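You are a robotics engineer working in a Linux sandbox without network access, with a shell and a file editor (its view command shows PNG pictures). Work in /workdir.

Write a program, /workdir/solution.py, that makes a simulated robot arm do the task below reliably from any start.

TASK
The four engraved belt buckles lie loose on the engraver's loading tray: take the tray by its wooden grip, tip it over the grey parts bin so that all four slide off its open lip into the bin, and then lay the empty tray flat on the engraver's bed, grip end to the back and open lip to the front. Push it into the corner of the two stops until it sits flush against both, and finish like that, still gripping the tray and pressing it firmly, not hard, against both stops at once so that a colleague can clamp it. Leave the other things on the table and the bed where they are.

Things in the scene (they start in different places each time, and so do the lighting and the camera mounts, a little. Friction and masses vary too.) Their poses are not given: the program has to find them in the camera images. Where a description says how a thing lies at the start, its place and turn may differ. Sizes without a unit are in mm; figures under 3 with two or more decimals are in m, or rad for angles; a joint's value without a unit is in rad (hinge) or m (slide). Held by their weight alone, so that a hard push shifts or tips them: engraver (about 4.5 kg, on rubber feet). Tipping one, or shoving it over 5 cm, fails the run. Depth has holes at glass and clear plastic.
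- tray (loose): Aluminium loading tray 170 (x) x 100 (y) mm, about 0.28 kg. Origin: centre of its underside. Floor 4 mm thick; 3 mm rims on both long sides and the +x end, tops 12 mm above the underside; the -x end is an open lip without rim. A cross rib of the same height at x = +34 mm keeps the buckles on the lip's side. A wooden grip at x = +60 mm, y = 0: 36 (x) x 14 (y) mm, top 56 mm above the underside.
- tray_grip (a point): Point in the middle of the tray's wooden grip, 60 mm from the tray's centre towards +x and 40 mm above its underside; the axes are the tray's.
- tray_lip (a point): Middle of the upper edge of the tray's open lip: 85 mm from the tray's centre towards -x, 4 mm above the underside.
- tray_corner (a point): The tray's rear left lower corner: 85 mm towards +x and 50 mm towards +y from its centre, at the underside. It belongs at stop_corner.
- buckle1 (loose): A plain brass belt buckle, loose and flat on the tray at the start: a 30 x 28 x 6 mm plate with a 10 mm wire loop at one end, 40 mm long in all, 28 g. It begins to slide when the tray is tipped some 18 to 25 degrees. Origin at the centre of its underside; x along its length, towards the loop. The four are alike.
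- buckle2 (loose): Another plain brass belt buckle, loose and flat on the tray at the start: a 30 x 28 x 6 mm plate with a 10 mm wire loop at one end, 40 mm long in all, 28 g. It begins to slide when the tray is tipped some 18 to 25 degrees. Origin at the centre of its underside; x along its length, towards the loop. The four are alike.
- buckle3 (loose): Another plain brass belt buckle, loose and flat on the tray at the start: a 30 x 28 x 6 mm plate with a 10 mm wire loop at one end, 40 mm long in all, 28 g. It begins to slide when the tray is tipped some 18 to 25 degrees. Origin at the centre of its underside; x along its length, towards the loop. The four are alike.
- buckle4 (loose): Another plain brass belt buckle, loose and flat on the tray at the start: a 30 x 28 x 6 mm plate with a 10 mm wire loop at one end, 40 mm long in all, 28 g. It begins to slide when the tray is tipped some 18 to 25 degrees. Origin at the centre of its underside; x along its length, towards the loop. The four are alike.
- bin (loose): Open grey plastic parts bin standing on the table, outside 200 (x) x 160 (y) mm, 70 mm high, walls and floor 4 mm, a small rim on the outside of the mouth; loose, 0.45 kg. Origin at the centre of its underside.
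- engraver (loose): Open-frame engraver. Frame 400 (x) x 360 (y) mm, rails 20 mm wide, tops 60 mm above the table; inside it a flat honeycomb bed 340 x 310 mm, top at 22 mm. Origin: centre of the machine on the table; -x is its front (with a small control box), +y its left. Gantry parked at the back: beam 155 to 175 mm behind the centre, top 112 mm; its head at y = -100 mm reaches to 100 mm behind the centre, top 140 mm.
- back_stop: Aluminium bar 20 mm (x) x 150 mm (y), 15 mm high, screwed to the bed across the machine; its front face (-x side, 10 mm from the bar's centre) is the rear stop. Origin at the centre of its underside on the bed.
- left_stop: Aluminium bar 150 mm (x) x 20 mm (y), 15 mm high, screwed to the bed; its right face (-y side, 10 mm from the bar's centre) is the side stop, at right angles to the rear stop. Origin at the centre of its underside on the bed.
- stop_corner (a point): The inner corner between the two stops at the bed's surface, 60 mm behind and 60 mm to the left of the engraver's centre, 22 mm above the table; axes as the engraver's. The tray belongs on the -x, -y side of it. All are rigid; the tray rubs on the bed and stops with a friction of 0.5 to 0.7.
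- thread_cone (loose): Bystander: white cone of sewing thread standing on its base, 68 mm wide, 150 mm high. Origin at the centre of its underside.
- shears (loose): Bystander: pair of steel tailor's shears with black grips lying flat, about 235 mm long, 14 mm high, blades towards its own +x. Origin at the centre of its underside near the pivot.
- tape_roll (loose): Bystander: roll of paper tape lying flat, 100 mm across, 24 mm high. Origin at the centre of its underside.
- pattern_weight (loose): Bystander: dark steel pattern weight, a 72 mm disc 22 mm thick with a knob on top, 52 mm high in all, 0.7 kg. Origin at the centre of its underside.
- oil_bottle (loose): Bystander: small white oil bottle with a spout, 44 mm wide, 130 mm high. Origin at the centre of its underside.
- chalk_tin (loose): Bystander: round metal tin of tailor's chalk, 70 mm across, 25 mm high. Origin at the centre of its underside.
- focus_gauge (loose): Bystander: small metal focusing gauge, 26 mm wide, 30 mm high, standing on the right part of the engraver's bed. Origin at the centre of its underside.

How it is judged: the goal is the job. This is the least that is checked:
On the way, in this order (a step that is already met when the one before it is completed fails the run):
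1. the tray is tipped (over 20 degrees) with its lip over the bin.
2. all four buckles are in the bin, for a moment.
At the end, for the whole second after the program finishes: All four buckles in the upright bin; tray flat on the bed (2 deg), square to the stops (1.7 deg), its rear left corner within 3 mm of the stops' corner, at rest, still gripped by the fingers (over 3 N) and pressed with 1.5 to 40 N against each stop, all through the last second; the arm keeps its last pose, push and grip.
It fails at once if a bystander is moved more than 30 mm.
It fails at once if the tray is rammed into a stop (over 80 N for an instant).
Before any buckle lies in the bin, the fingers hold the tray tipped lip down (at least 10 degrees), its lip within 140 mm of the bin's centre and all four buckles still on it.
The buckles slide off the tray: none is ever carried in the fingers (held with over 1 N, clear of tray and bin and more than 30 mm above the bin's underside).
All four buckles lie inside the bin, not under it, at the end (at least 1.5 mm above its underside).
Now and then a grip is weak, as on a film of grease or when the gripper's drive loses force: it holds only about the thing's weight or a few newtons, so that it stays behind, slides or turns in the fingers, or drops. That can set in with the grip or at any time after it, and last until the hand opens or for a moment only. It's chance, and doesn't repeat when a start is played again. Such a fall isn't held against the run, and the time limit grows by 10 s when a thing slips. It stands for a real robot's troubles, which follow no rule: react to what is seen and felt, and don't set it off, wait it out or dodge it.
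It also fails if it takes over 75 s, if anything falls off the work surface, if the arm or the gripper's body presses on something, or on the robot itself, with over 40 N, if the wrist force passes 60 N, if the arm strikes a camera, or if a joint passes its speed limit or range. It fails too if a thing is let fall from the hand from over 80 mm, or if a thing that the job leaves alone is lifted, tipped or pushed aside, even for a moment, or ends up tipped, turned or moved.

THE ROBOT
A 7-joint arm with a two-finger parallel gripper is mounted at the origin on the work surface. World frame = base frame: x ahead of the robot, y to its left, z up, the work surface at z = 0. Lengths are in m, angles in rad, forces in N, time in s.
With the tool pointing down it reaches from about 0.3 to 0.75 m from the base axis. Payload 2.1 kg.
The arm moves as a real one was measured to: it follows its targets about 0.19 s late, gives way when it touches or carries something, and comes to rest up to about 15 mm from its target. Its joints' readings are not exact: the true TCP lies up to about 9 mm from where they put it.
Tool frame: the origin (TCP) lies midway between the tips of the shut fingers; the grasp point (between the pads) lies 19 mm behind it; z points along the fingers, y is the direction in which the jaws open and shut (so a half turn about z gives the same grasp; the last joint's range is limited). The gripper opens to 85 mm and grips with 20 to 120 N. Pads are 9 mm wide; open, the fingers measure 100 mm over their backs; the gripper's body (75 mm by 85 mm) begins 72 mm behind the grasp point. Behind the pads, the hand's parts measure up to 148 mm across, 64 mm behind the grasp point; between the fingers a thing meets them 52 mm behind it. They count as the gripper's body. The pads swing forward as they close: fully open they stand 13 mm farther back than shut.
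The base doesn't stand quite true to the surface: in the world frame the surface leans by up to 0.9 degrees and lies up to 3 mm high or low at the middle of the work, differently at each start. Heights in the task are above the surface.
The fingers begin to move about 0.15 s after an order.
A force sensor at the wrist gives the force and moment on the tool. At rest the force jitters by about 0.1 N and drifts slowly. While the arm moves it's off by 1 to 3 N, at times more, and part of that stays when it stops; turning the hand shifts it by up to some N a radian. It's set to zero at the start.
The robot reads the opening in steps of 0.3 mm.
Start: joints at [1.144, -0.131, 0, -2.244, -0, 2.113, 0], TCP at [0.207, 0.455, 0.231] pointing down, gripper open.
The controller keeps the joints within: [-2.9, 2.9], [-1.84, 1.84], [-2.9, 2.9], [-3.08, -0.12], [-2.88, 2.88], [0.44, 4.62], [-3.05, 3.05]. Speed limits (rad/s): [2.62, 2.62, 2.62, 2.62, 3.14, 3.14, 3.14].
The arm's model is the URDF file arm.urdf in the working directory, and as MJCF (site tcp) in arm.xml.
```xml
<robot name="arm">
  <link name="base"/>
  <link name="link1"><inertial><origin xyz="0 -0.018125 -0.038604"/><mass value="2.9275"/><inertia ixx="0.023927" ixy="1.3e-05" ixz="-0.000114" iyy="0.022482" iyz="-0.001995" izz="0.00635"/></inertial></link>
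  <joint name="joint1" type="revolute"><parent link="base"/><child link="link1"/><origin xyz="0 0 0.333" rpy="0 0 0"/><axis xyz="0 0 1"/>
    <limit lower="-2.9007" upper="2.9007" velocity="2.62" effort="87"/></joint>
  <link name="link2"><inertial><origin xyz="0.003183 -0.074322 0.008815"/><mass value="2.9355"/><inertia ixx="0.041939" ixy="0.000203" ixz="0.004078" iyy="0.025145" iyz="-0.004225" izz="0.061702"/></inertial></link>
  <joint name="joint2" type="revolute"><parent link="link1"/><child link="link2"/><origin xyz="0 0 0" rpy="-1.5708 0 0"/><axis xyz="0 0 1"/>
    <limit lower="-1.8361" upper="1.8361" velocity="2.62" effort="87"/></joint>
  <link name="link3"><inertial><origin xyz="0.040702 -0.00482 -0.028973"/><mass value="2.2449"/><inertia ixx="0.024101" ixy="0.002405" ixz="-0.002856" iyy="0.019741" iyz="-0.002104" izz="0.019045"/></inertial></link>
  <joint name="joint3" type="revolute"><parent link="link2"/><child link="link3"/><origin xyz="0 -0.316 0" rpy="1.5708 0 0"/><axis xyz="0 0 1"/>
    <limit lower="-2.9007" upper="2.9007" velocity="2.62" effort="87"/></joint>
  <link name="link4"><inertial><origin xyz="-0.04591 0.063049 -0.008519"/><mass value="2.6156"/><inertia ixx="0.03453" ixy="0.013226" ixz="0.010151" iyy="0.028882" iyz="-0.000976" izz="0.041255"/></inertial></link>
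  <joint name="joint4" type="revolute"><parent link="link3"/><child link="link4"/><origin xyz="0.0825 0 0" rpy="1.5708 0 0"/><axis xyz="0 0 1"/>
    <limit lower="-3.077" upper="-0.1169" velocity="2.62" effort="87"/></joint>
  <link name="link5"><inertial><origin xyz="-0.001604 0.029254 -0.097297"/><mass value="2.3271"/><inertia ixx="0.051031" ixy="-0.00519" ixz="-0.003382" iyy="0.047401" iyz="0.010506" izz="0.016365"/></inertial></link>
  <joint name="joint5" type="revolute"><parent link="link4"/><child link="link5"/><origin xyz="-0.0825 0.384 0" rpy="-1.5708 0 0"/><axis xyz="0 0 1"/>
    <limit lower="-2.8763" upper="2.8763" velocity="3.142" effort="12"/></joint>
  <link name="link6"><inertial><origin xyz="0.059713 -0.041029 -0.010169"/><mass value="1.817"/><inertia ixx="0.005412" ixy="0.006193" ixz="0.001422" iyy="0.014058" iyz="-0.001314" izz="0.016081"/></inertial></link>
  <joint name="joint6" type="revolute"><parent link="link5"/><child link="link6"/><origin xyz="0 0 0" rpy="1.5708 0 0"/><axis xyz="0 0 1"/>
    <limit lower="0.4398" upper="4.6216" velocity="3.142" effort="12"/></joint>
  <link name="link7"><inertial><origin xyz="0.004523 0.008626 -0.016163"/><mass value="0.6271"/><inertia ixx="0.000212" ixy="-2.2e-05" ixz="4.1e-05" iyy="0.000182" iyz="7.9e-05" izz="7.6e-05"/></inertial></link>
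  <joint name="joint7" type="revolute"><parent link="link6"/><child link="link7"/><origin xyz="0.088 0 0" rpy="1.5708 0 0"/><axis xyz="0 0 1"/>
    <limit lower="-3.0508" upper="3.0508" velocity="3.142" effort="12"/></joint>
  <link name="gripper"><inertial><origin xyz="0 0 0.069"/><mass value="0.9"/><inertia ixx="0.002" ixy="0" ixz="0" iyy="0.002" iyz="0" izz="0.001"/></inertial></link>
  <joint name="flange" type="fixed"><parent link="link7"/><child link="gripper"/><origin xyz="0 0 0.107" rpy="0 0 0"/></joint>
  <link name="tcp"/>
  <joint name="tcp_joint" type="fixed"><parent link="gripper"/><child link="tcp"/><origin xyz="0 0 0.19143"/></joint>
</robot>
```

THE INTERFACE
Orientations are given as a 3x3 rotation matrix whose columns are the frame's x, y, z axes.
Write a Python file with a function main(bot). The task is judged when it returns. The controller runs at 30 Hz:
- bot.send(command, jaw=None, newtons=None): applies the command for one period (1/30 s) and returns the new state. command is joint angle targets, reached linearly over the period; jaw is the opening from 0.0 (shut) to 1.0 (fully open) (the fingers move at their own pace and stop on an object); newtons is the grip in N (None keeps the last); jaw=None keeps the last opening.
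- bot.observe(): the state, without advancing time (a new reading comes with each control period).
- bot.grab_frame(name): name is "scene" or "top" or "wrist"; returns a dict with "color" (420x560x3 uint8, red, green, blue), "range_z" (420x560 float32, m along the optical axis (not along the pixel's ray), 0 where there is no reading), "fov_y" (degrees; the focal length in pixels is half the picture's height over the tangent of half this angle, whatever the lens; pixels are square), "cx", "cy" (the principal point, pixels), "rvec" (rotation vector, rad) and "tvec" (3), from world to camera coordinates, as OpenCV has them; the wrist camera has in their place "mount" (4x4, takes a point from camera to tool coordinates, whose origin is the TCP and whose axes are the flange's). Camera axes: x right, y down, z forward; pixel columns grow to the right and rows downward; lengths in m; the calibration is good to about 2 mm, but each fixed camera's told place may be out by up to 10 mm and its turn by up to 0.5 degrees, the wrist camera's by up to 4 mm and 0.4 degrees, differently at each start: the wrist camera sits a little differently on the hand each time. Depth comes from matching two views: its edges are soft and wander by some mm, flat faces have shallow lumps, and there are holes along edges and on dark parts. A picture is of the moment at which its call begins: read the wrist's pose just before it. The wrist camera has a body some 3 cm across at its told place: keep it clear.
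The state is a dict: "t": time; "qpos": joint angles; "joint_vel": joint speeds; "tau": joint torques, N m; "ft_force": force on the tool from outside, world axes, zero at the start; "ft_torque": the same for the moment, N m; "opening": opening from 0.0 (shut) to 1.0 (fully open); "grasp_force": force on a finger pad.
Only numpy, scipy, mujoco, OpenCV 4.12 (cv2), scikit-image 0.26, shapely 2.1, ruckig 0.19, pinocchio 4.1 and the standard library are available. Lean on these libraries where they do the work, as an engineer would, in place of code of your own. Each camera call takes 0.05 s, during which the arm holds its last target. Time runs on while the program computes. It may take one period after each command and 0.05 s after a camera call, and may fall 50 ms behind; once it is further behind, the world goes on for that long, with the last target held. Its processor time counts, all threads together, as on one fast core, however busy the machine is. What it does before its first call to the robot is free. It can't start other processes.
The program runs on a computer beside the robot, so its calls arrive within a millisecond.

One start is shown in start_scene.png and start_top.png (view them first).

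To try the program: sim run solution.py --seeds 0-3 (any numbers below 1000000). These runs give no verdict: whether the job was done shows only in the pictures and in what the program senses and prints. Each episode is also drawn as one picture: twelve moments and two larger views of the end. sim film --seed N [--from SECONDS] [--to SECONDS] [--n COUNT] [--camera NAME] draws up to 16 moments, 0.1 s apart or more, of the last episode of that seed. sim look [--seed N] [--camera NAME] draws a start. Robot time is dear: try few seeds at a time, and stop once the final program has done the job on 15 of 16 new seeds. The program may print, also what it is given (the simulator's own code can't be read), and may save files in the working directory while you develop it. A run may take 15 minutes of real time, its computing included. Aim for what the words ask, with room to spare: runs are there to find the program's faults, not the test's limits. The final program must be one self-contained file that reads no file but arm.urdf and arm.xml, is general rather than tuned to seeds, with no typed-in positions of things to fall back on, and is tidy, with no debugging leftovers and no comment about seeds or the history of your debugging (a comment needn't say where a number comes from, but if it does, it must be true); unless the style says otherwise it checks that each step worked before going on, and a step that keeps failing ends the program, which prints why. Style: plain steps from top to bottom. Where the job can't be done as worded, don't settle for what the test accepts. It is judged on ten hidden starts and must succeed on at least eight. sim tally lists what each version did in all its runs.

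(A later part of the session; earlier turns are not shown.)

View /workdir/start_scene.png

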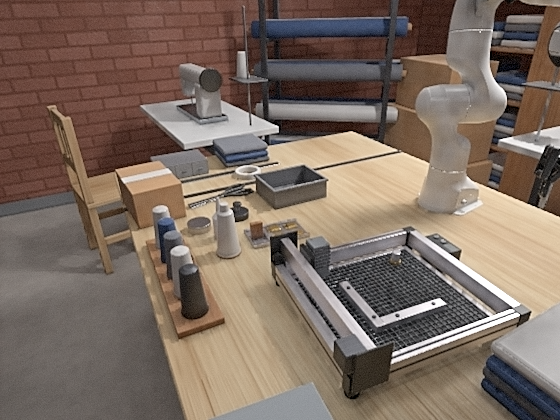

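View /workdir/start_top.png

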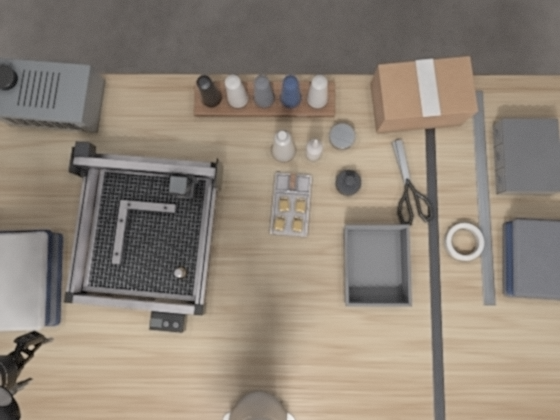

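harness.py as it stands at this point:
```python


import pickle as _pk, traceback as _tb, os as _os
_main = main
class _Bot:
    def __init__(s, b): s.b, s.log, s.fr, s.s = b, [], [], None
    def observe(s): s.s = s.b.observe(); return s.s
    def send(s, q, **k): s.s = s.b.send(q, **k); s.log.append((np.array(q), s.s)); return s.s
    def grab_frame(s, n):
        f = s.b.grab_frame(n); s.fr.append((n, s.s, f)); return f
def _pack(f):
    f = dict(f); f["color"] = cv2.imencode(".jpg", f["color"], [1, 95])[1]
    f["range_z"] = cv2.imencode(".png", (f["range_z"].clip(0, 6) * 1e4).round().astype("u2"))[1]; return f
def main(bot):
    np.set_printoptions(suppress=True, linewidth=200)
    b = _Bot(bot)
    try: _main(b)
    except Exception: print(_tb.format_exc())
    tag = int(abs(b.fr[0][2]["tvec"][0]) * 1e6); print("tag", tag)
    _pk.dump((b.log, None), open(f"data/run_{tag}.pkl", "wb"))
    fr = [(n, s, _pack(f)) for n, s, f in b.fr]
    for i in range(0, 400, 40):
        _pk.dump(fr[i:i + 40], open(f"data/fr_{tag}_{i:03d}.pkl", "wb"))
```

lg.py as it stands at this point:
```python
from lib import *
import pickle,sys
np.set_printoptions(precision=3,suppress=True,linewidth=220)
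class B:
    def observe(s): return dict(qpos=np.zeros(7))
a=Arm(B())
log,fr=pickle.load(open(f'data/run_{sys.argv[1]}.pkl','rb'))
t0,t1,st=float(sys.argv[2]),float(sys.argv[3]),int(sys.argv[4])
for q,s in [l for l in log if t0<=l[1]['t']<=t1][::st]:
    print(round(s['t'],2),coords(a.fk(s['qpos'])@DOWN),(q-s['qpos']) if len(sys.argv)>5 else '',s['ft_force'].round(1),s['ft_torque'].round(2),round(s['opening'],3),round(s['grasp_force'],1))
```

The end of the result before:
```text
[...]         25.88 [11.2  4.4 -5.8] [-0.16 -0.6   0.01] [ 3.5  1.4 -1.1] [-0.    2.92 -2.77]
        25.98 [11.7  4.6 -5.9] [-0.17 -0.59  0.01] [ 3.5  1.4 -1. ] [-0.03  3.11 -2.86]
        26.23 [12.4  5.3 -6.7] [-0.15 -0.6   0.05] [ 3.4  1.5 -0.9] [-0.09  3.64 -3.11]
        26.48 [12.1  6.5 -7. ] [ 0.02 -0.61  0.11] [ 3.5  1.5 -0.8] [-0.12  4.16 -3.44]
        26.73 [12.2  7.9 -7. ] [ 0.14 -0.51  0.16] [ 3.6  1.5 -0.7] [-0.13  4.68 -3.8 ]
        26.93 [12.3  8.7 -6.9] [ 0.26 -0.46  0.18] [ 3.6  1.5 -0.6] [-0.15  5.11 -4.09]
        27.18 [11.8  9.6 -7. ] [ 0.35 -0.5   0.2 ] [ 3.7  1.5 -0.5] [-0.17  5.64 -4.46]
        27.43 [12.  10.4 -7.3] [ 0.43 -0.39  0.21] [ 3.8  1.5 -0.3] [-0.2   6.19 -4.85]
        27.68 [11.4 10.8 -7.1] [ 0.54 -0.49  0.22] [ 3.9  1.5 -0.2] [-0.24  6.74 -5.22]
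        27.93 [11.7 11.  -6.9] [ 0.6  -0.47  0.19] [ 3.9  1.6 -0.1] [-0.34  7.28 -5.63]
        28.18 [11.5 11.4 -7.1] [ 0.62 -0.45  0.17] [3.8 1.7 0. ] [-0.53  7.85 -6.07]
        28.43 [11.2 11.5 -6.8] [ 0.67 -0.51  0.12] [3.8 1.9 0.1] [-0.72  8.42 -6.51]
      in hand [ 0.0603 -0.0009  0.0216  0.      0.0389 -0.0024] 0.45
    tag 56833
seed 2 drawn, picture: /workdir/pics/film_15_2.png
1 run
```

```bash
cd /workdir; cat > ld.py <<'E'
exec(open('lib.py').read()+open('steps.py').read()) if not __import__('os').path.exists('solution.py') else exec(open('solution.py').read())
import pickle,glob,sys
np.set_printoptions(precision=3,suppress=True,linewidth=220)
class B:
    def observe(s): return dict(t=0,qpos=np.zeros(7))
a=Arm(B())
def load(tag):
    log=pickle.load(open(f'data/run_{tag}.pkl','rb'))[0];fr=[]
    for p in sorted(glob.glob(f'data/fr_{tag}_*')): fr+=pickle.load(open(p,'rb'))
    for n,s,f in fr: f['color']=cv2.imdecode(f['color'],1);f['range_z']=cv2.imdecode(f['range_z'],-1).astype('f4')/1e4
    return log,fr
E
cat > lg.py <<'E'
from ld import *
log=pickle.load(open(f'data/run_{sys.argv[1]}.pkl','rb'))[0]
t0,t1,st=float(sys.argv[2]),float(sys.argv[3]),int(sys.argv[4])
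for q,s in [l for l in log if t0<=l[1]['t']<=t1][::st]:
    print(round(s['t'],2),coords(a.fk(s['qpos'])@DOWN),(q-s['qpos']) if len(sys.argv)>5 else '',s['ft_force'].round(1),s['ft_torque'].round(2),round(s['opening'],3),round(s['grasp_force'],1))
E
cat > t3.py <<'E'
from ld import *
log,fr=load(56833)
rest=np.mean([np.r_[s['ft_force'],s['ft_torque']] for q,s in log if 19.6<s['t']<19.85],0)
for q,s in log[::10]:
    if s['t']>20.6:
        T=a.fk(s['qpos']);F=s['ft_force']-rest[:3];M=s['ft_torque']-rest[3:];Fl=F@T[:3,:3];Ml=M@T[:3,:3]
        print(round(s['t'],2),Fl,Ml,np.round([-Ml[0]/Fl[1],Ml[1]/Fl[0]],3), round(F@M/norm(F),2))
for n,s,f in fr:
    if n=='wrist' and s['opening']<.2:
        v=View(f,pose()@GRASP@DOWN,4);p=v.points
        near=(abs(p[:,1])<.042)&(norm(p-GRASP[:3,3],axis=1)<.125)&(p[:,2]<.02)&(v.hsv[:,1]<60)
        pt,nn=fit_plane(p[near],np.eye(3)[2],1.45,.0015);print(round(s['t'],2),np.degrees(nn[:2]),round(pt[2]*1e3,1),near.sum(),s['ft_torque'],s['grasp_force'].__round__(1),np.degrees(coords(a.fk(s['qpos'])@DOWN)[3:]))
E
python t3.py; python lg.py 56833 0 20 5
```

```text
20.78 [-0.658  0.871 -3.049] [-0.129 -0.262 -0.032] [0.148 0.397] -0.01
21.17 [-1.307  1.835 -6.236] [-0.295 -0.522 -0.091] [0.161 0.399] -0.0
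21.55 [ 0.399  1.336 -3.31 ] [-0.25  -0.124 -0.069] [ 0.187 -0.31 ] -0.01
21.98 [ 1.07   1.85  -4.466] [-0.253 -0.112 -0.075] [ 0.137 -0.105] -0.03
22.37 [ 0.347  2.274 -5.16 ] [-0.42  -0.368 -0.14 ] [ 0.185 -1.059] -0.05
22.8 [-0.918  5.698 -5.901] [-1.418 -0.578 -0.108] [0.249 0.63 ] -0.16
23.18 [-0.559  7.196 -5.768] [-1.92  -0.352 -0.078] [0.267 0.629] -0.11
23.62 [-2.341  6.886 -5.506] [-1.819 -0.675 -0.189] [0.264 0.288] 0.07
24.0 [-3.955  6.648 -5.235] [-1.726 -1.1   -0.235] [0.26  0.278] 0.08
24.38 [-4.055  6.372 -4.791] [-1.666 -1.102 -0.301] [0.261 0.272] 0.13
24.82 [-5.583  6.126 -4.876] [-1.506 -1.467 -0.314] [0.246 0.263] 0.1
25.2 [-7.661  6.268 -4.745] [-1.399 -1.957 -0.31 ] [0.223 0.255] -0.01
25.63 [-10.774   5.256  -5.179] [-0.989 -2.916 -0.281] [0.188 0.271] -0.25
26.02 [-12.4     4.741  -4.741] [-0.807 -3.411 -0.3  ] [0.17  0.275] -0.34
26.45 [-12.923   6.91   -4.814] [-1.389 -3.524 -0.281] [0.201 0.273] -0.33
26.83 [-12.964   8.744  -5.103] [-1.967 -3.547 -0.291] [0.225 0.274] -0.25
27.22 [-12.352  10.151  -4.138] [-2.487 -3.35  -0.292] [0.245 0.271] -0.13
27.65 [-12.683  11.498  -4.113] [-2.842 -3.321 -0.312] [0.247 0.262] -0.05
28.03 [-12.089  11.873  -3.46 ] [-3.036 -3.238 -0.362] [0.256 0.268] -0.03
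28.47 [-12.193  12.4    -3.071] [-3.215 -3.265 -0.441] [0.259 0.268] 0.0
28.8 [-12.472  12.726  -3.249] [-3.291 -3.342 -0.45 ] [0.259 0.268] -0.0
29.13 [-12.671  12.709  -3.325] [-3.302 -3.325 -0.435] [0.26  0.262] 0.06
8.0 [0.07  0.174] 0.9 2526 [-0.125  0.439 -0.016] 98.0 [18.671 -1.402 -0.076]
8.26 [0.123 0.004] 1.0 2521 [-0.118  0.431 -0.022] 98.0 [18.671 -1.402 -0.076]
8.34 [0.14  0.072] 0.9 2534 [-0.094  0.412 -0.009] 98.0 [18.671 -1.402 -0.076]
8.62 [-0.431 -0.098] 0.5 2517 [ 0.106 -0.313 -0.004] 97.8 [18.67  -1.6   -0.363]
8.91 [-0.256 -0.07 ] 0.5 2534 [ 0.097 -0.3   -0.023] 97.8 [18.679 -0.515 -0.146]
8.99 [-0.325 -0.036] 0.5 2550 [ 0.104 -0.319 -0.019] 97.8 [18.68  -0.405 -0.111]
9.2 [-0.299 -0.066] 0.5 2536 [ 0.106 -0.34  -0.005] 97.8 [18.681 -0.407 -0.112]
9.48 [-0.343 -0.165] 0.5 2541 [ 0.328 -0.493 -0.022] 97.8 [17.098  0.156 -0.118]
9.77 [-0.319 -0.071] 0.5 2515 [-0.061 -0.31   0.003] 97.8 [12.478  0.901 -0.345]
10.05 [-0.295 -0.157] 0.5 2429 [ 0.158 -0.466 -0.02 ] 97.8 [16.234  0.825 -0.271]
10.33 [-0.294 -0.117] 0.5 2477 [ 0.24  -0.473  0.006] 97.8 [33.295  0.868  0.152]
10.62 [-0.381 -0.07 ] 0.5 2556 [ 0.194 -0.202  0.025] 97.8 [57.262  0.875  0.86 ]
10.9 [-0.35  -0.102] 0.6 2564 [ 0.217 -0.021  0.011] 97.8 [76.887  0.371  1.026]
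11.18 [-0.376 -0.109] 0.6 2547 [ 0.255 -0.087  0.003] 97.8 [81.863  0.204  0.592]
11.47 [-0.377 -0.083] 0.5 2541 [ 0.247 -0.146  0.003] 97.8 [81.687  0.443 -1.074]
11.75 [-0.336 -0.006] 0.6 2428 [ 0.515 -0.03  -0.007] 97.9 [82.017  0.464 -0.081]
12.03 [-0.336 -0.127] 0.6 2421 [ 0.168 -0.012 -0.005] 97.9 [82.66   0.36  -0.127]
12.32 [-0.3   -0.032] 0.6 2426 [ 0.062 -0.082  0.003] 97.9 [82.002 -2.24  -0.695]
12.6 [-0.341 -0.096] 0.6 2451 [-0.417  0.066  0.001] 97.9 [ 82.531 -12.407  -0.285]
12.88 [-0.233  0.073] 0.6 2454 [-0.452  0.08   0.015] 97.9 [ 82.095 -13.875  -0.223]
13.17 [-0.31  -0.161] 0.6 2456 [-0.602  0.067  0.009] 97.9 [ 82.099 -18.076  -0.164]
13.45 [-0.145 -0.004] 0.7 2524 [-1.019  0.19   0.008] 97.9 [ 82.365 -26.493  -0.382]
13.73 [-0.747 -0.082] 0.1 3354 [-1.333  0.18  -0.   ] 98.6 [ 82.648 -34.203  -0.577]
14.02 [-2.329 -0.156] -1.8 3329 [-1.445  0.258  0.005] 98.8 [ 82.34  -37.239  -0.498]
14.3 [-2.324 -0.129] -1.9 3325 [-1.406  0.196 -0.002] 98.7 [ 82.381 -37.367  -0.391]
14.58 [-2.322 -0.12 ] -1.8 3325 [-1.412  0.206 -0.003] 98.7 [ 82.381 -37.367  -0.391]
14.67 [-2.332 -0.154] -1.8 3330 [-1.43   0.222 -0.023] 98.7 [ 82.381 -37.368  -0.391]
14.88 [-2.365 -0.152] -1.8 3330 [-1.539  0.372  0.073] 98.7 [ 82.456 -37.365  -0.41 ]
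15.17 [-2.387 -0.196] -1.8 3326 [-1.251  0.09  -0.02 ] 98.6 [ 82.015 -28.84    0.214]
15.45 [-2.452 -0.183] -1.9 3324 [-0.606  0.053 -0.002] 98.6 [ 81.937 -16.45    0.943]
15.73 [-2.57  -0.181] -2.0 3325 [ 0.146 -0.043  0.006] 98.5 [80.946 -2.683  1.081]
16.02 [-2.428 -0.157] -2.0 3338 [-0.04  -0.056  0.019] 98.5 [81.711  0.088  0.415]
16.3 [-2.537 -0.189] -1.9 3336 [-0.152  0.011 -0.004] 98.5 [73.7    0.253  0.23 ]
16.58 [-2.547 -0.128] -1.9 3328 [ 0.187 -0.137  0.007] 98.6 [57.447  0.188 -0.851]
16.87 [-2.496 -0.124] -2.0 3405 [ 0.111 -0.147 -0.014] 98.6 [40.303 -0.473 -0.655]
17.15 [-2.497 -0.203] -2.0 3346 [-0.029 -0.128 -0.003] 98.5 [26.76  -0.875 -0.368]
17.43 [-2.491 -0.241] -2.0 3333 [ 0.163 -0.232 -0.025] 98.5 [ 8.466 -0.853  0.211]
17.72 [-2.55  -0.156] -2.0 3326 [ 0.236 -0.287 -0.045] 98.5 [-4.085 -0.131  0.158]
17.83 [-2.555 -0.158] -2.0 3335 [ 0.17  -0.268 -0.032] 98.6 [-5.382 -0.038 -0.158]
18.02 [-2.515 -0.129] -2.1 3334 [ 0.069 -0.286 -0.011] 98.5 [-5.468 -0.241 -0.471]
18.31 [-2.49  -0.121] -2.0 3393 [ 0.028 -0.193 -0.001] 98.5 [-5.261  1.135 -0.958]
18.59 [-2.536 -0.152] -2.1 3511 [ 0.101 -0.398  0.011] 98.5 [-5.191  1.167  0.045]
18.88 [-2.528 -0.214] -2.0 3509 [ 0.049 -0.3   -0.009] 98.6 [-5.196  0.913  0.116]
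19.16 [-2.55  -0.222] -2.1 3499 [ 0.053 -0.355 -0.021] 98.5 [-5.085  0.972  0.107]
19.44 [-2.5 -0.2] -2.0 3506 [ 0.009 -0.286 -0.016] 98.5 [-5.03   0.957  0.1  ]
19.52 [-2.538 -0.142] -2.0 3502 [ 0.034 -0.305 -0.011] 98.5 [-5.009  0.971  0.119]
19.85 [-2.542 -0.096] -2.0 3517 [ 0.032 -0.3   -0.021] 98.5 [-4.978  1.021  0.181]
20.13 [-2.548 -0.116] -2.0 3503 [ 0.037 -0.306 -0.013] 98.5 [-4.945  1.077  0.216]
20.42 [-2.513 -0.173] -2.0 3506 [ 0.03  -0.29   0.004] 98.5 [-4.95   1.071  0.215]
20.7 [-2.36  -0.234] -1.9 3515 [-0.094 -0.07   0.039] 98.9 [-4.903  1.052  0.235]
20.98 [-2.427 -0.28 ] -1.9 3516 [-0.163  0.132  0.036] 99.1 [-4.836  1.018  0.259]
21.27 [-2.398 -0.292] -1.8 3515 [-0.262  0.226  0.079] 99.3 [-4.794  0.994  0.302]
21.55 [-2.319 -0.282] -1.8 3519 [-0.204 -0.159  0.063] 98.9 [-4.714  0.888  0.375]
21.83 [-2.083 -0.327] -1.6 3506 [-0.215 -0.144  0.075] 98.9 [-4.433  0.728  0.486]
22.12 [-2.115 -0.265] -1.5 3504 [-0.281 -0.082  0.086] 99.0 [-4.274  0.693  0.574]
22.4 [-2.18  -0.361] -1.5 3500 [-0.392  0.148  0.143] 99.2 [-4.157  0.668  0.722]
22.68 [-2.022 -0.151] -1.5 3522 [-1.233  0.544  0.14 ] 99.5 [-4.06   0.634  0.78 ]
22.97 [-2.208 -0.219] -1.7 3511 [-1.613  0.223  0.125] 99.3 [-4.041  0.763  0.684]
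23.25 [-2.425 -0.268] -1.9 3513 [-1.951  0.126  0.164] 99.3 [-4.02   0.964  0.435]
23.53 [-2.513 -0.205] -2.0 3510 [-1.792  0.37   0.218] 99.3 [-4.159  1.191  0.183]
23.82 [-2.55  -0.206] -2.0 3506 [-1.633  0.712  0.244] 99.3 [-4.286  1.514 -0.059]
24.1 [-2.463 -0.298] -1.9 3503 [-1.562  0.974  0.283] 99.3 [-4.385  1.865 -0.322]
24.38 [-2.386 -0.16 ] -1.9 3503 [-1.528  0.931  0.339] 99.3 [-4.533  2.045 -0.522]
24.67 [-2.441 -0.169] -1.9 3502 [-1.536  0.883  0.377] 99.4 [-4.703  2.19  -0.728]
24.95 [-2.665 -0.269] -2.2 3510 [-1.399  1.378  0.326] 99.4 [-4.711  2.532 -1.055]
25.23 [-2.667 -0.411] -2.2 3520 [-1.134  1.844  0.313] 99.3 [-4.727  2.929 -1.344]
25.52 [-2.555 -0.468] -2.1 3501 [-0.788  2.427  0.257] 99.3 [-4.766  3.338 -1.627]
25.8 [-2.469 -0.5  ] -2.0 3531 [-0.511  2.929  0.214] 99.2 [-4.806  3.804 -1.949]
26.08 [-2.42  -0.584] -2.0 3527 [-0.473  3.233  0.218] 99.3 [-4.878  4.349 -2.219]
26.37 [-2.446 -0.526] -1.9 3516 [-0.887  3.34   0.231] 99.4 [-4.933  4.949 -2.546]
26.65 [-2.346 -0.346] -1.9 3525 [-1.353  3.358  0.254] 99.4 [-4.96   5.53  -2.944]
26.93 [-2.367 -0.411] -1.9 3524 [-1.783  3.322  0.321] 99.4 [-4.991  6.147 -3.373]
27.22 [-2.363 -0.244] -1.9 3524 [-2.123  3.263  0.351] 99.4 [-5.026  6.754 -3.794]
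27.5 [-2.284 -0.368] -1.9 3525 [-2.392  3.234  0.406] 99.3 [-5.07   7.379 -4.229]
27.78 [-2.313 -0.271] -1.8 3519 [-2.534  3.242  0.45 ] 99.3 [-5.127  7.984 -4.656]
28.07 [-2.291 -0.198] -1.8 3528 [-2.641  3.188  0.53 ] 99.3 [-5.315  8.607 -5.129]
28.35 [-2.279 -0.109] -1.8 3527 [-2.719  3.22   0.59 ] 99.3 [-5.541  9.258 -5.636]
29.17 [-2.284 -0.045] -1.8 3526 [-2.839  3.369  0.654] 99.4 [-5.803 10.132 -6.318]
0.57 [ 0.207  0.455  0.232  1.144 -0.001  0.   ]  [ 0.  -0.1  0.1] [0.03 0.   0.02] 1.001 0.0
0.73 [ 0.208  0.455  0.232  1.14  -0.001  0.   ]  [-0.9  0.1  0. ] [ 0.05  0.09 -0.01] 1.001 0.0
0.9 [0.222 0.448 0.231 1.085 0.    0.002]  [-0.2 -0.5  0.7] [ 0.06  0.09 -0.  ] 1.001 0.0
1.07 [0.253 0.434 0.227 0.966 0.001 0.004]  [-0.9 -0.6  1.1] [0.06 0.09 0.  ] 1.001 0.0
1.23 [ 0.302  0.413  0.222  0.774 -0.004  0.006]  [-1.8 -1.4  0.4] [ 0.03  0.06 -0.01] 1.001 0.0
1.4 [ 0.365  0.386  0.216  0.535 -0.007  0.005]  [ 1.2 -2.2 -2.2] [ 0.04 -0.01 -0.01] 1.001 0.0
1.57 [ 0.428  0.36   0.21   0.294 -0.008  0.008]  [-0.5  0.4  0.1] [-0.02 -0.08 -0.01] 1.001 0.0
1.73 [ 0.479  0.341  0.203  0.099 -0.011  0.013]  [ 0.7 -1.5 -0.7] [-0.03 -0.14 -0.02] 1.001 0.0
1.9 [ 0.51   0.329  0.198 -0.023 -0.01   0.012]  [-0.  -1.   1.3] [-0.   -0.14 -0.  ] 1.001 0.0
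2.07 [ 0.523  0.324  0.197 -0.074 -0.007  0.014]  [ 0.6 -1.  -0.5] [ 0.01 -0.12 -0.02] 1.001 0.0
2.23 [ 0.524  0.324  0.198 -0.08  -0.005  0.017]  [-0.5 -0.3  0.1] [ 0.   -0.05 -0.  ] 1.001 0.0
2.52 [ 0.523  0.325  0.198 -0.079 -0.003  0.016]  [-0.5 -0.4  0. ] [ 0.01 -0.03  0.  ] 1.001 0.0
2.68 [ 0.523  0.325  0.198 -0.081 -0.002  0.018]  [-1.2  0.3 -0.3] [ 0.09 -0.01 -0.  ] 0.93 0.0
2.85 [ 0.531  0.31   0.198 -0.069 -0.002  0.018]  [-1.7  2.4 -0.2] [ 0.2   0.01 -0.01] 0.639 0.0
3.02 [ 0.547  0.263  0.197 -0.013  0.002  0.013]  [-0.1  0.8 -0.1] [ 0.14 -0.05 -0.01] 0.452 0.0
3.18 [0.563 0.19  0.197 0.08  0.008 0.008]  [ 0.3 -0.9  0.2] [ 0.01 -0.05 -0.01] 0.448 0.0
3.35 [0.579 0.115 0.198 0.183 0.006 0.008]  [ 1.4 -2.3  1.8] [-0.07 -0.11 -0.01] 0.448 0.0
3.52 [0.587 0.057 0.199 0.271 0.004 0.009]  [ 1.2 -0.3  0.8] [-0.14 -0.06  0.01] 0.448 0.0
3.68 [ 0.592  0.027  0.201  0.322 -0.003  0.009]  [-0.5 -2.7  0.7] [-0.11 -0.04  0.01] 0.448 0.0
3.85 [ 0.594  0.019  0.203  0.329 -0.008  0.011]  [-0.4 -0.4  0.8] [-0.02 -0.04  0.01] 0.448 0.0
4.02 [ 0.594  0.019  0.201  0.328 -0.005  0.013]  [-0.2 -0.1 -0.3] [ 0.   -0.01  0.01] 0.448 0.0
4.23 [ 0.595  0.019  0.199  0.328 -0.004  0.013]  [-0.4 -0.3  0.2] [-0.01 -0.03  0.02] 0.448 0.0
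4.4 [ 0.596  0.019  0.197  0.328 -0.004  0.016]  [-1.  -0.4  1.1] [-0.   -0.01 -0.03] 0.448 0.0
4.57 [ 0.599  0.019  0.177  0.327 -0.001  0.017]  [0.6 0.3 0.9] [-0.02 -0.02  0.  ] 0.448 0.0
4.73 [ 0.605  0.019  0.141  0.327 -0.005  0.015]  [ 0.9 -0.9  1.3] [-0.01 -0.02 -0.01] 0.448 0.0
4.9 [ 0.613  0.019  0.11   0.326 -0.016  0.011]  [-0.1 -0.6 -1. ] [-0.01 -0.03  0.  ] 0.448 0.0
5.07 [ 0.62   0.019  0.097  0.325 -0.029  0.006]  [-0.2 -0.4 -1.1] [-0.01 -0.02 -0.  ] 0.448 0.0
5.23 [ 0.621  0.019  0.097  0.325 -0.032  0.006]  [-0.4 -0.3  0. ] [-0.02  0.03  0.01] 0.448 0.0
5.4 [ 0.621  0.019  0.097  0.325 -0.032  0.006]  [-0.4 -0.2  0.2] [-0.    0.01 -0.01] 0.448 0.0
5.67 [ 0.621  0.018  0.097  0.326 -0.031  0.004]  [-0.3 -0.5  0. ] [-0.01 -0.   -0.02] 0.448 0.0
5.83 [ 0.62   0.018  0.094  0.328 -0.027  0.004]  [-0.1 -0.1  0.9] [-0.02  0.   -0.01] 0.448 0.0
6.0 [ 0.616  0.018  0.083  0.327 -0.015  0.007]  [-0.4 -0.7  0.3] [-0.01  0.02 -0.01] 0.448 0.0
6.17 [ 0.615  0.018  0.066  0.326 -0.014  0.006]  [-0.4 -0.3  0.6] [-0.01 -0.02 -0.  ] 0.448 0.0
6.33 [ 0.616  0.019  0.049  0.326 -0.018  0.005]  [-0.3  0.1 -0.3] [-0.01 -0.    0.01] 0.448 0.0
6.5 [ 0.618  0.019  0.035  0.326 -0.023  0.003]  [-0.1 -0.7 -0.1] [ 0.01  0.01 -0.  ] 0.448 0.0
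6.67 [ 0.619  0.019  0.027  0.326 -0.026  0.001]  [-0.6 -0.6 -0.5] [-0.   -0.01 -0.  ] 0.448 0.0
6.83 [ 0.619  0.019  0.025  0.326 -0.026  0.001]  [-0.1 -0.3  0.2] [-0.02  0.02 -0.01] 0.448 0.0
7.0 [ 0.619  0.019  0.025  0.326 -0.025  0.001]  [-0.  -0.3  0. ] [-0.    0.01 -0.  ] 0.448 0.0
7.17 [ 0.619  0.019  0.025  0.326 -0.025  0.   ]  [-0.1 -0.3  0.1] [-0.01 -0.01 -0.01] 0.448 0.0
7.33 [ 0.619  0.019  0.025  0.326 -0.025  0.   ]  [-0.2 -0.2  0. ] [ 0.    0.01 -0.02] 0.321 0.0
7.5 [ 0.619  0.019  0.025  0.326 -0.025 -0.   ]  [-0.2 -0.3  0.1] [-0.  0. -0.] 0.179 0.0
7.67 [ 0.619  0.019  0.025  0.326 -0.024 -0.001]  [-1.9 -0.2  3.7] [-0.14  0.4  -0.02] 0.127 97.9
7.83 [ 0.619  0.019  0.025  0.326 -0.024 -0.001]  [-1.9 -0.2  3.8] [-0.11  0.41  0.  ] 0.127 98.0
8.0 [ 0.619  0.019  0.025  0.326 -0.024 -0.001]  [-1.9 -0.2  3.8] [-0.13  0.44 -0.02] 0.127 98.0
8.53 [ 0.619  0.019  0.025  0.326 -0.025 -0.002]  [-1.2 -0.4 -3.6] [-0.06  0.26 -0.04] 0.127 97.8
8.74 [ 0.623  0.018  0.033  0.326 -0.022 -0.006]  [ 0.6 -0.1 -5.2] [ 0.1  -0.25 -0.02] 0.127 97.8
8.91 [ 0.621  0.018  0.041  0.326 -0.009 -0.003]  [-0.5 -0.2 -3.6] [ 0.1  -0.3  -0.02] 0.127 97.8
9.32 [ 0.621  0.018  0.042  0.325 -0.007 -0.002]  [-0.1 -0.2 -4.6] [ 0.12 -0.33 -0.02] 0.127 97.8
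9.48 [ 0.611  0.007  0.042  0.298  0.003 -0.002]  [ 1.2  1.7 -5.2] [ 0.33 -0.49 -0.02] 0.127 97.8
9.7 [ 0.577 -0.032  0.041  0.235  0.016 -0.005]  [ 1.4 -2.1 -3.9] [ 0.03 -0.36 -0.02] 0.127 97.8
9.92 [ 0.547 -0.055  0.04   0.219  0.015 -0.005]  [-1.2 -1.9 -4.5] [-0.02 -0.28 -0.01] 0.127 97.8
10.13 [ 0.528 -0.052  0.043  0.348  0.014 -0.004]  [ 0.6 -0.5 -4.1] [ 0.2  -0.47 -0.  ] 0.127 97.8
10.3 [ 0.501 -0.055  0.042  0.531  0.015  0.001]  [ 2.3 -0.5 -5.3] [ 0.27 -0.48 -0.01] 0.127 97.8
10.52 [ 0.446 -0.069  0.038  0.84   0.017  0.012]  [ 1.5  0.9 -5.2] [ 0.22 -0.32 -0.01] 0.127 97.8
10.73 [ 0.388 -0.082  0.038  1.166  0.012  0.018]  [-1.6 -0.8 -4.8] [ 0.1  -0.02  0.03] 0.127 97.8
10.9 [ 0.358 -0.087  0.039  1.342  0.006  0.018]  [-1.1 -0.3 -2.9] [ 0.22 -0.02  0.01] 0.127 97.8
11.12 [ 0.343 -0.089  0.042  1.429  0.003  0.012]  [-1.2  0.3 -4.3] [ 0.25 -0.01 -0.01] 0.127 97.8
11.33 [ 0.345 -0.092  0.046  1.426  0.005  0.001]  [-1.3 -0.2 -6.5] [ 0.28  0.08 -0.02] 0.127 97.8
11.55 [ 0.356 -0.095  0.081  1.426  0.009 -0.016]  [ 1.2 -0.3 -3.5] [ 0.22 -0.14  0.02] 0.127 97.9
11.72 [ 0.35  -0.096  0.107  1.43   0.009 -0.004]  [ 0.4  2.7 -2.1] [ 0.5  0.  -0. ] 0.127 97.9
11.93 [ 0.337 -0.125  0.108  1.437  0.005  0.002]  [ 0.4  2.1 -3.7] [ 0.55 -0.03 -0.01] 0.127 97.9
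12.15 [ 0.33  -0.174  0.112  1.437  0.005 -0.008]  [ 0.2 -1.4 -4.7] [-0.07  0.02  0.01] 0.127 97.9
12.32 [ 0.331 -0.188  0.115  1.431 -0.039 -0.012]  [ 0.7  0.7 -4.5] [ 0.06 -0.08  0.  ] 0.127 97.9
12.53 [ 0.329 -0.192  0.124  1.438 -0.186 -0.004]  [ 0.  -1.4 -5. ] [-0.36  0.09 -0.01] 0.127 97.9
12.75 [ 0.33  -0.192  0.125  1.436 -0.237 -0.008]  [ 0.4  0.1 -4.3] [-0.44  0.07  0.  ] 0.127 97.9
12.97 [ 0.331 -0.192  0.127  1.434 -0.254 -0.002]  [ 0.4  0.3 -4.6] [-0.42  0.05  0.02] 0.127 97.9
13.13 [ 0.331 -0.196  0.133  1.433 -0.3   -0.003]  [ 0.3  0.9 -4.3] [-0.59  0.08 -0.01] 0.127 97.9
13.35 [ 0.328 -0.206  0.144  1.433 -0.403 -0.007]  [ 0.1  0.2 -5.5] [-0.94  0.1  -0.01] 0.127 97.9
13.57 [ 0.329 -0.213  0.155  1.443 -0.527 -0.008]  [-0.2  0.4 -4.2] [-1.03  0.16  0.01] 0.127 97.9
13.73 [ 0.329 -0.221  0.16   1.442 -0.597 -0.01 ]  [-0.  -0.3 -3.7] [-1.33  0.18 -0.  ] 0.127 98.6
13.95 [ 0.328 -0.23   0.162  1.439 -0.646 -0.011]  [-0.2 -0.6 -3.4] [-1.45  0.23  0.  ] 0.127 98.8
14.17 [ 0.328 -0.23   0.161  1.438 -0.652 -0.007]  [ 0.8  0.1 -3.3] [-1.4   0.18 -0.01] 0.127 98.7
14.38 [ 0.328 -0.23   0.161  1.438 -0.652 -0.007]  [ 0.2  0.1 -3.4] [-1.39  0.22 -0.02] 0.127 98.7
14.55 [ 0.328 -0.23   0.161  1.438 -0.652 -0.007]  [ 0.1  0.1 -3.5] [-1.39  0.2  -0.01] 0.127 98.7
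14.82 [ 0.328 -0.23   0.161  1.438 -0.652 -0.007]  [-0.1 -0.1 -3.5] [-1.44  0.22  0.02] 0.127 98.7
15.03 [ 0.334 -0.222  0.165  1.446 -0.622 -0.008]  [-0.5 -1.7 -3.2] [-1.12  0.18  0.  ] 0.127 98.6
15.25 [ 0.343 -0.202  0.165  1.426 -0.427  0.011]  [-1.   1.3 -3.2] [-0.97  0.01 -0.05] 0.127 98.6
15.42 [ 0.341 -0.179  0.159  1.43  -0.315  0.016]  [ 0.7 -1.1 -1. ] [-0.61  0.04  0.01] 0.127 98.6
15.63 [ 0.338 -0.149  0.126  1.421 -0.121  0.02 ]  [-0.8  1.1 -3.7] [-0.16  0.02  0.01] 0.127 98.5
15.85 [ 0.342 -0.138  0.114  1.417 -0.007  0.014]  [ 0.2  2.  -3.5] [ 0.28 -0.09 -0.  ] 0.127 98.5
16.02 [ 0.343 -0.14   0.118  1.426  0.002  0.007]  [-0.  -1.4 -2.7] [-0.04 -0.06  0.02] 0.127 98.5
16.23 [ 0.351 -0.12   0.118  1.347  0.002  0.005]  [ 0.4 -4.  -2.8] [-0.25 -0.01  0.02] 0.127 98.5
16.45 [ 0.377 -0.05   0.122  1.146  0.009 -0.006]  [-0.6 -1.  -4.5] [-0.   -0.15  0.05] 0.127 98.5
16.67 [ 0.41   0.028  0.127  0.902 -0.004 -0.015]  [-0.2  2.2 -4.8] [ 0.39 -0.16 -0.02] 0.127 98.6
16.83 [ 0.429  0.07   0.125  0.733 -0.008 -0.011]  [-0.1 -0.4 -2.7] [ 0.15 -0.13 -0.03] 0.127 98.5
17.05 [ 0.45   0.12   0.123  0.566 -0.013 -0.01 ]  [-0.  -1.  -3.4] [-0.09 -0.13  0.01] 0.127 98.5
17.27 [ 0.473  0.183  0.126  0.34  -0.017 -0.003]  [ 1.3  2.  -2.3] [ 0.3  -0.29 -0.04] 0.127 98.5
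17.43 [ 0.49   0.236  0.128  0.148 -0.015  0.004]  [-0.1  0.6 -4.3] [ 0.16 -0.23 -0.03] 0.127 98.5
17.65 [ 0.503  0.289  0.126 -0.041 -0.004  0.006]  [-0.2  0.4 -2.6] [ 0.22 -0.32 -0.02] 0.127 98.5
17.99 [ 0.508  0.302  0.121 -0.096 -0.004 -0.007]  [-0.5 -0.5 -3.2] [ 0.04 -0.29 -0.01] 0.127 98.5
18.21 [ 0.507  0.301  0.118 -0.094  0.001 -0.012]  [ 1.  -0.2 -0.3] [ 0.1  -0.42 -0.01] 0.127 98.6
18.43 [ 0.501  0.3    0.082 -0.09   0.029 -0.011]  [-0.4  0.2 -3.3] [ 0.12 -0.33 -0.03] 0.127 98.5
18.59 [ 0.506  0.302  0.066 -0.091  0.02   0.001]  [-0.2  0.  -5.8] [ 0.1  -0.4   0.01] 0.127 98.5
18.81 [ 0.509  0.303  0.069 -0.091  0.013  0.004]  [ 0.  -0.2 -2.6] [ 0.03 -0.34 -0.02] 0.127 98.6
19.02 [ 0.506  0.303  0.06  -0.089  0.021 -0.001]  [-0.8 -0.2 -4.1] [ 0.03 -0.26  0.01] 0.127 98.5
19.24 [ 0.508  0.303  0.057 -0.089  0.017  0.002]  [-0.7 -0.6 -3.4] [-0.   -0.25 -0.  ] 0.127 98.5
19.41 [ 0.508  0.303  0.057 -0.088  0.017  0.002]  [-0.5 -0.2 -3.6] [ 0.02 -0.31 -0.03] 0.127 98.5
19.75 [ 0.508  0.303  0.057 -0.087  0.018  0.003]  [-0.5 -0.2 -3.3] [ 0.04 -0.3   0.01] 0.127 98.5
19.97 [ 0.507  0.303  0.057 -0.087  0.019  0.004]  [-0.5 -0.2 -3.6] [ 0.01 -0.29  0.01] 0.127 98.5
```

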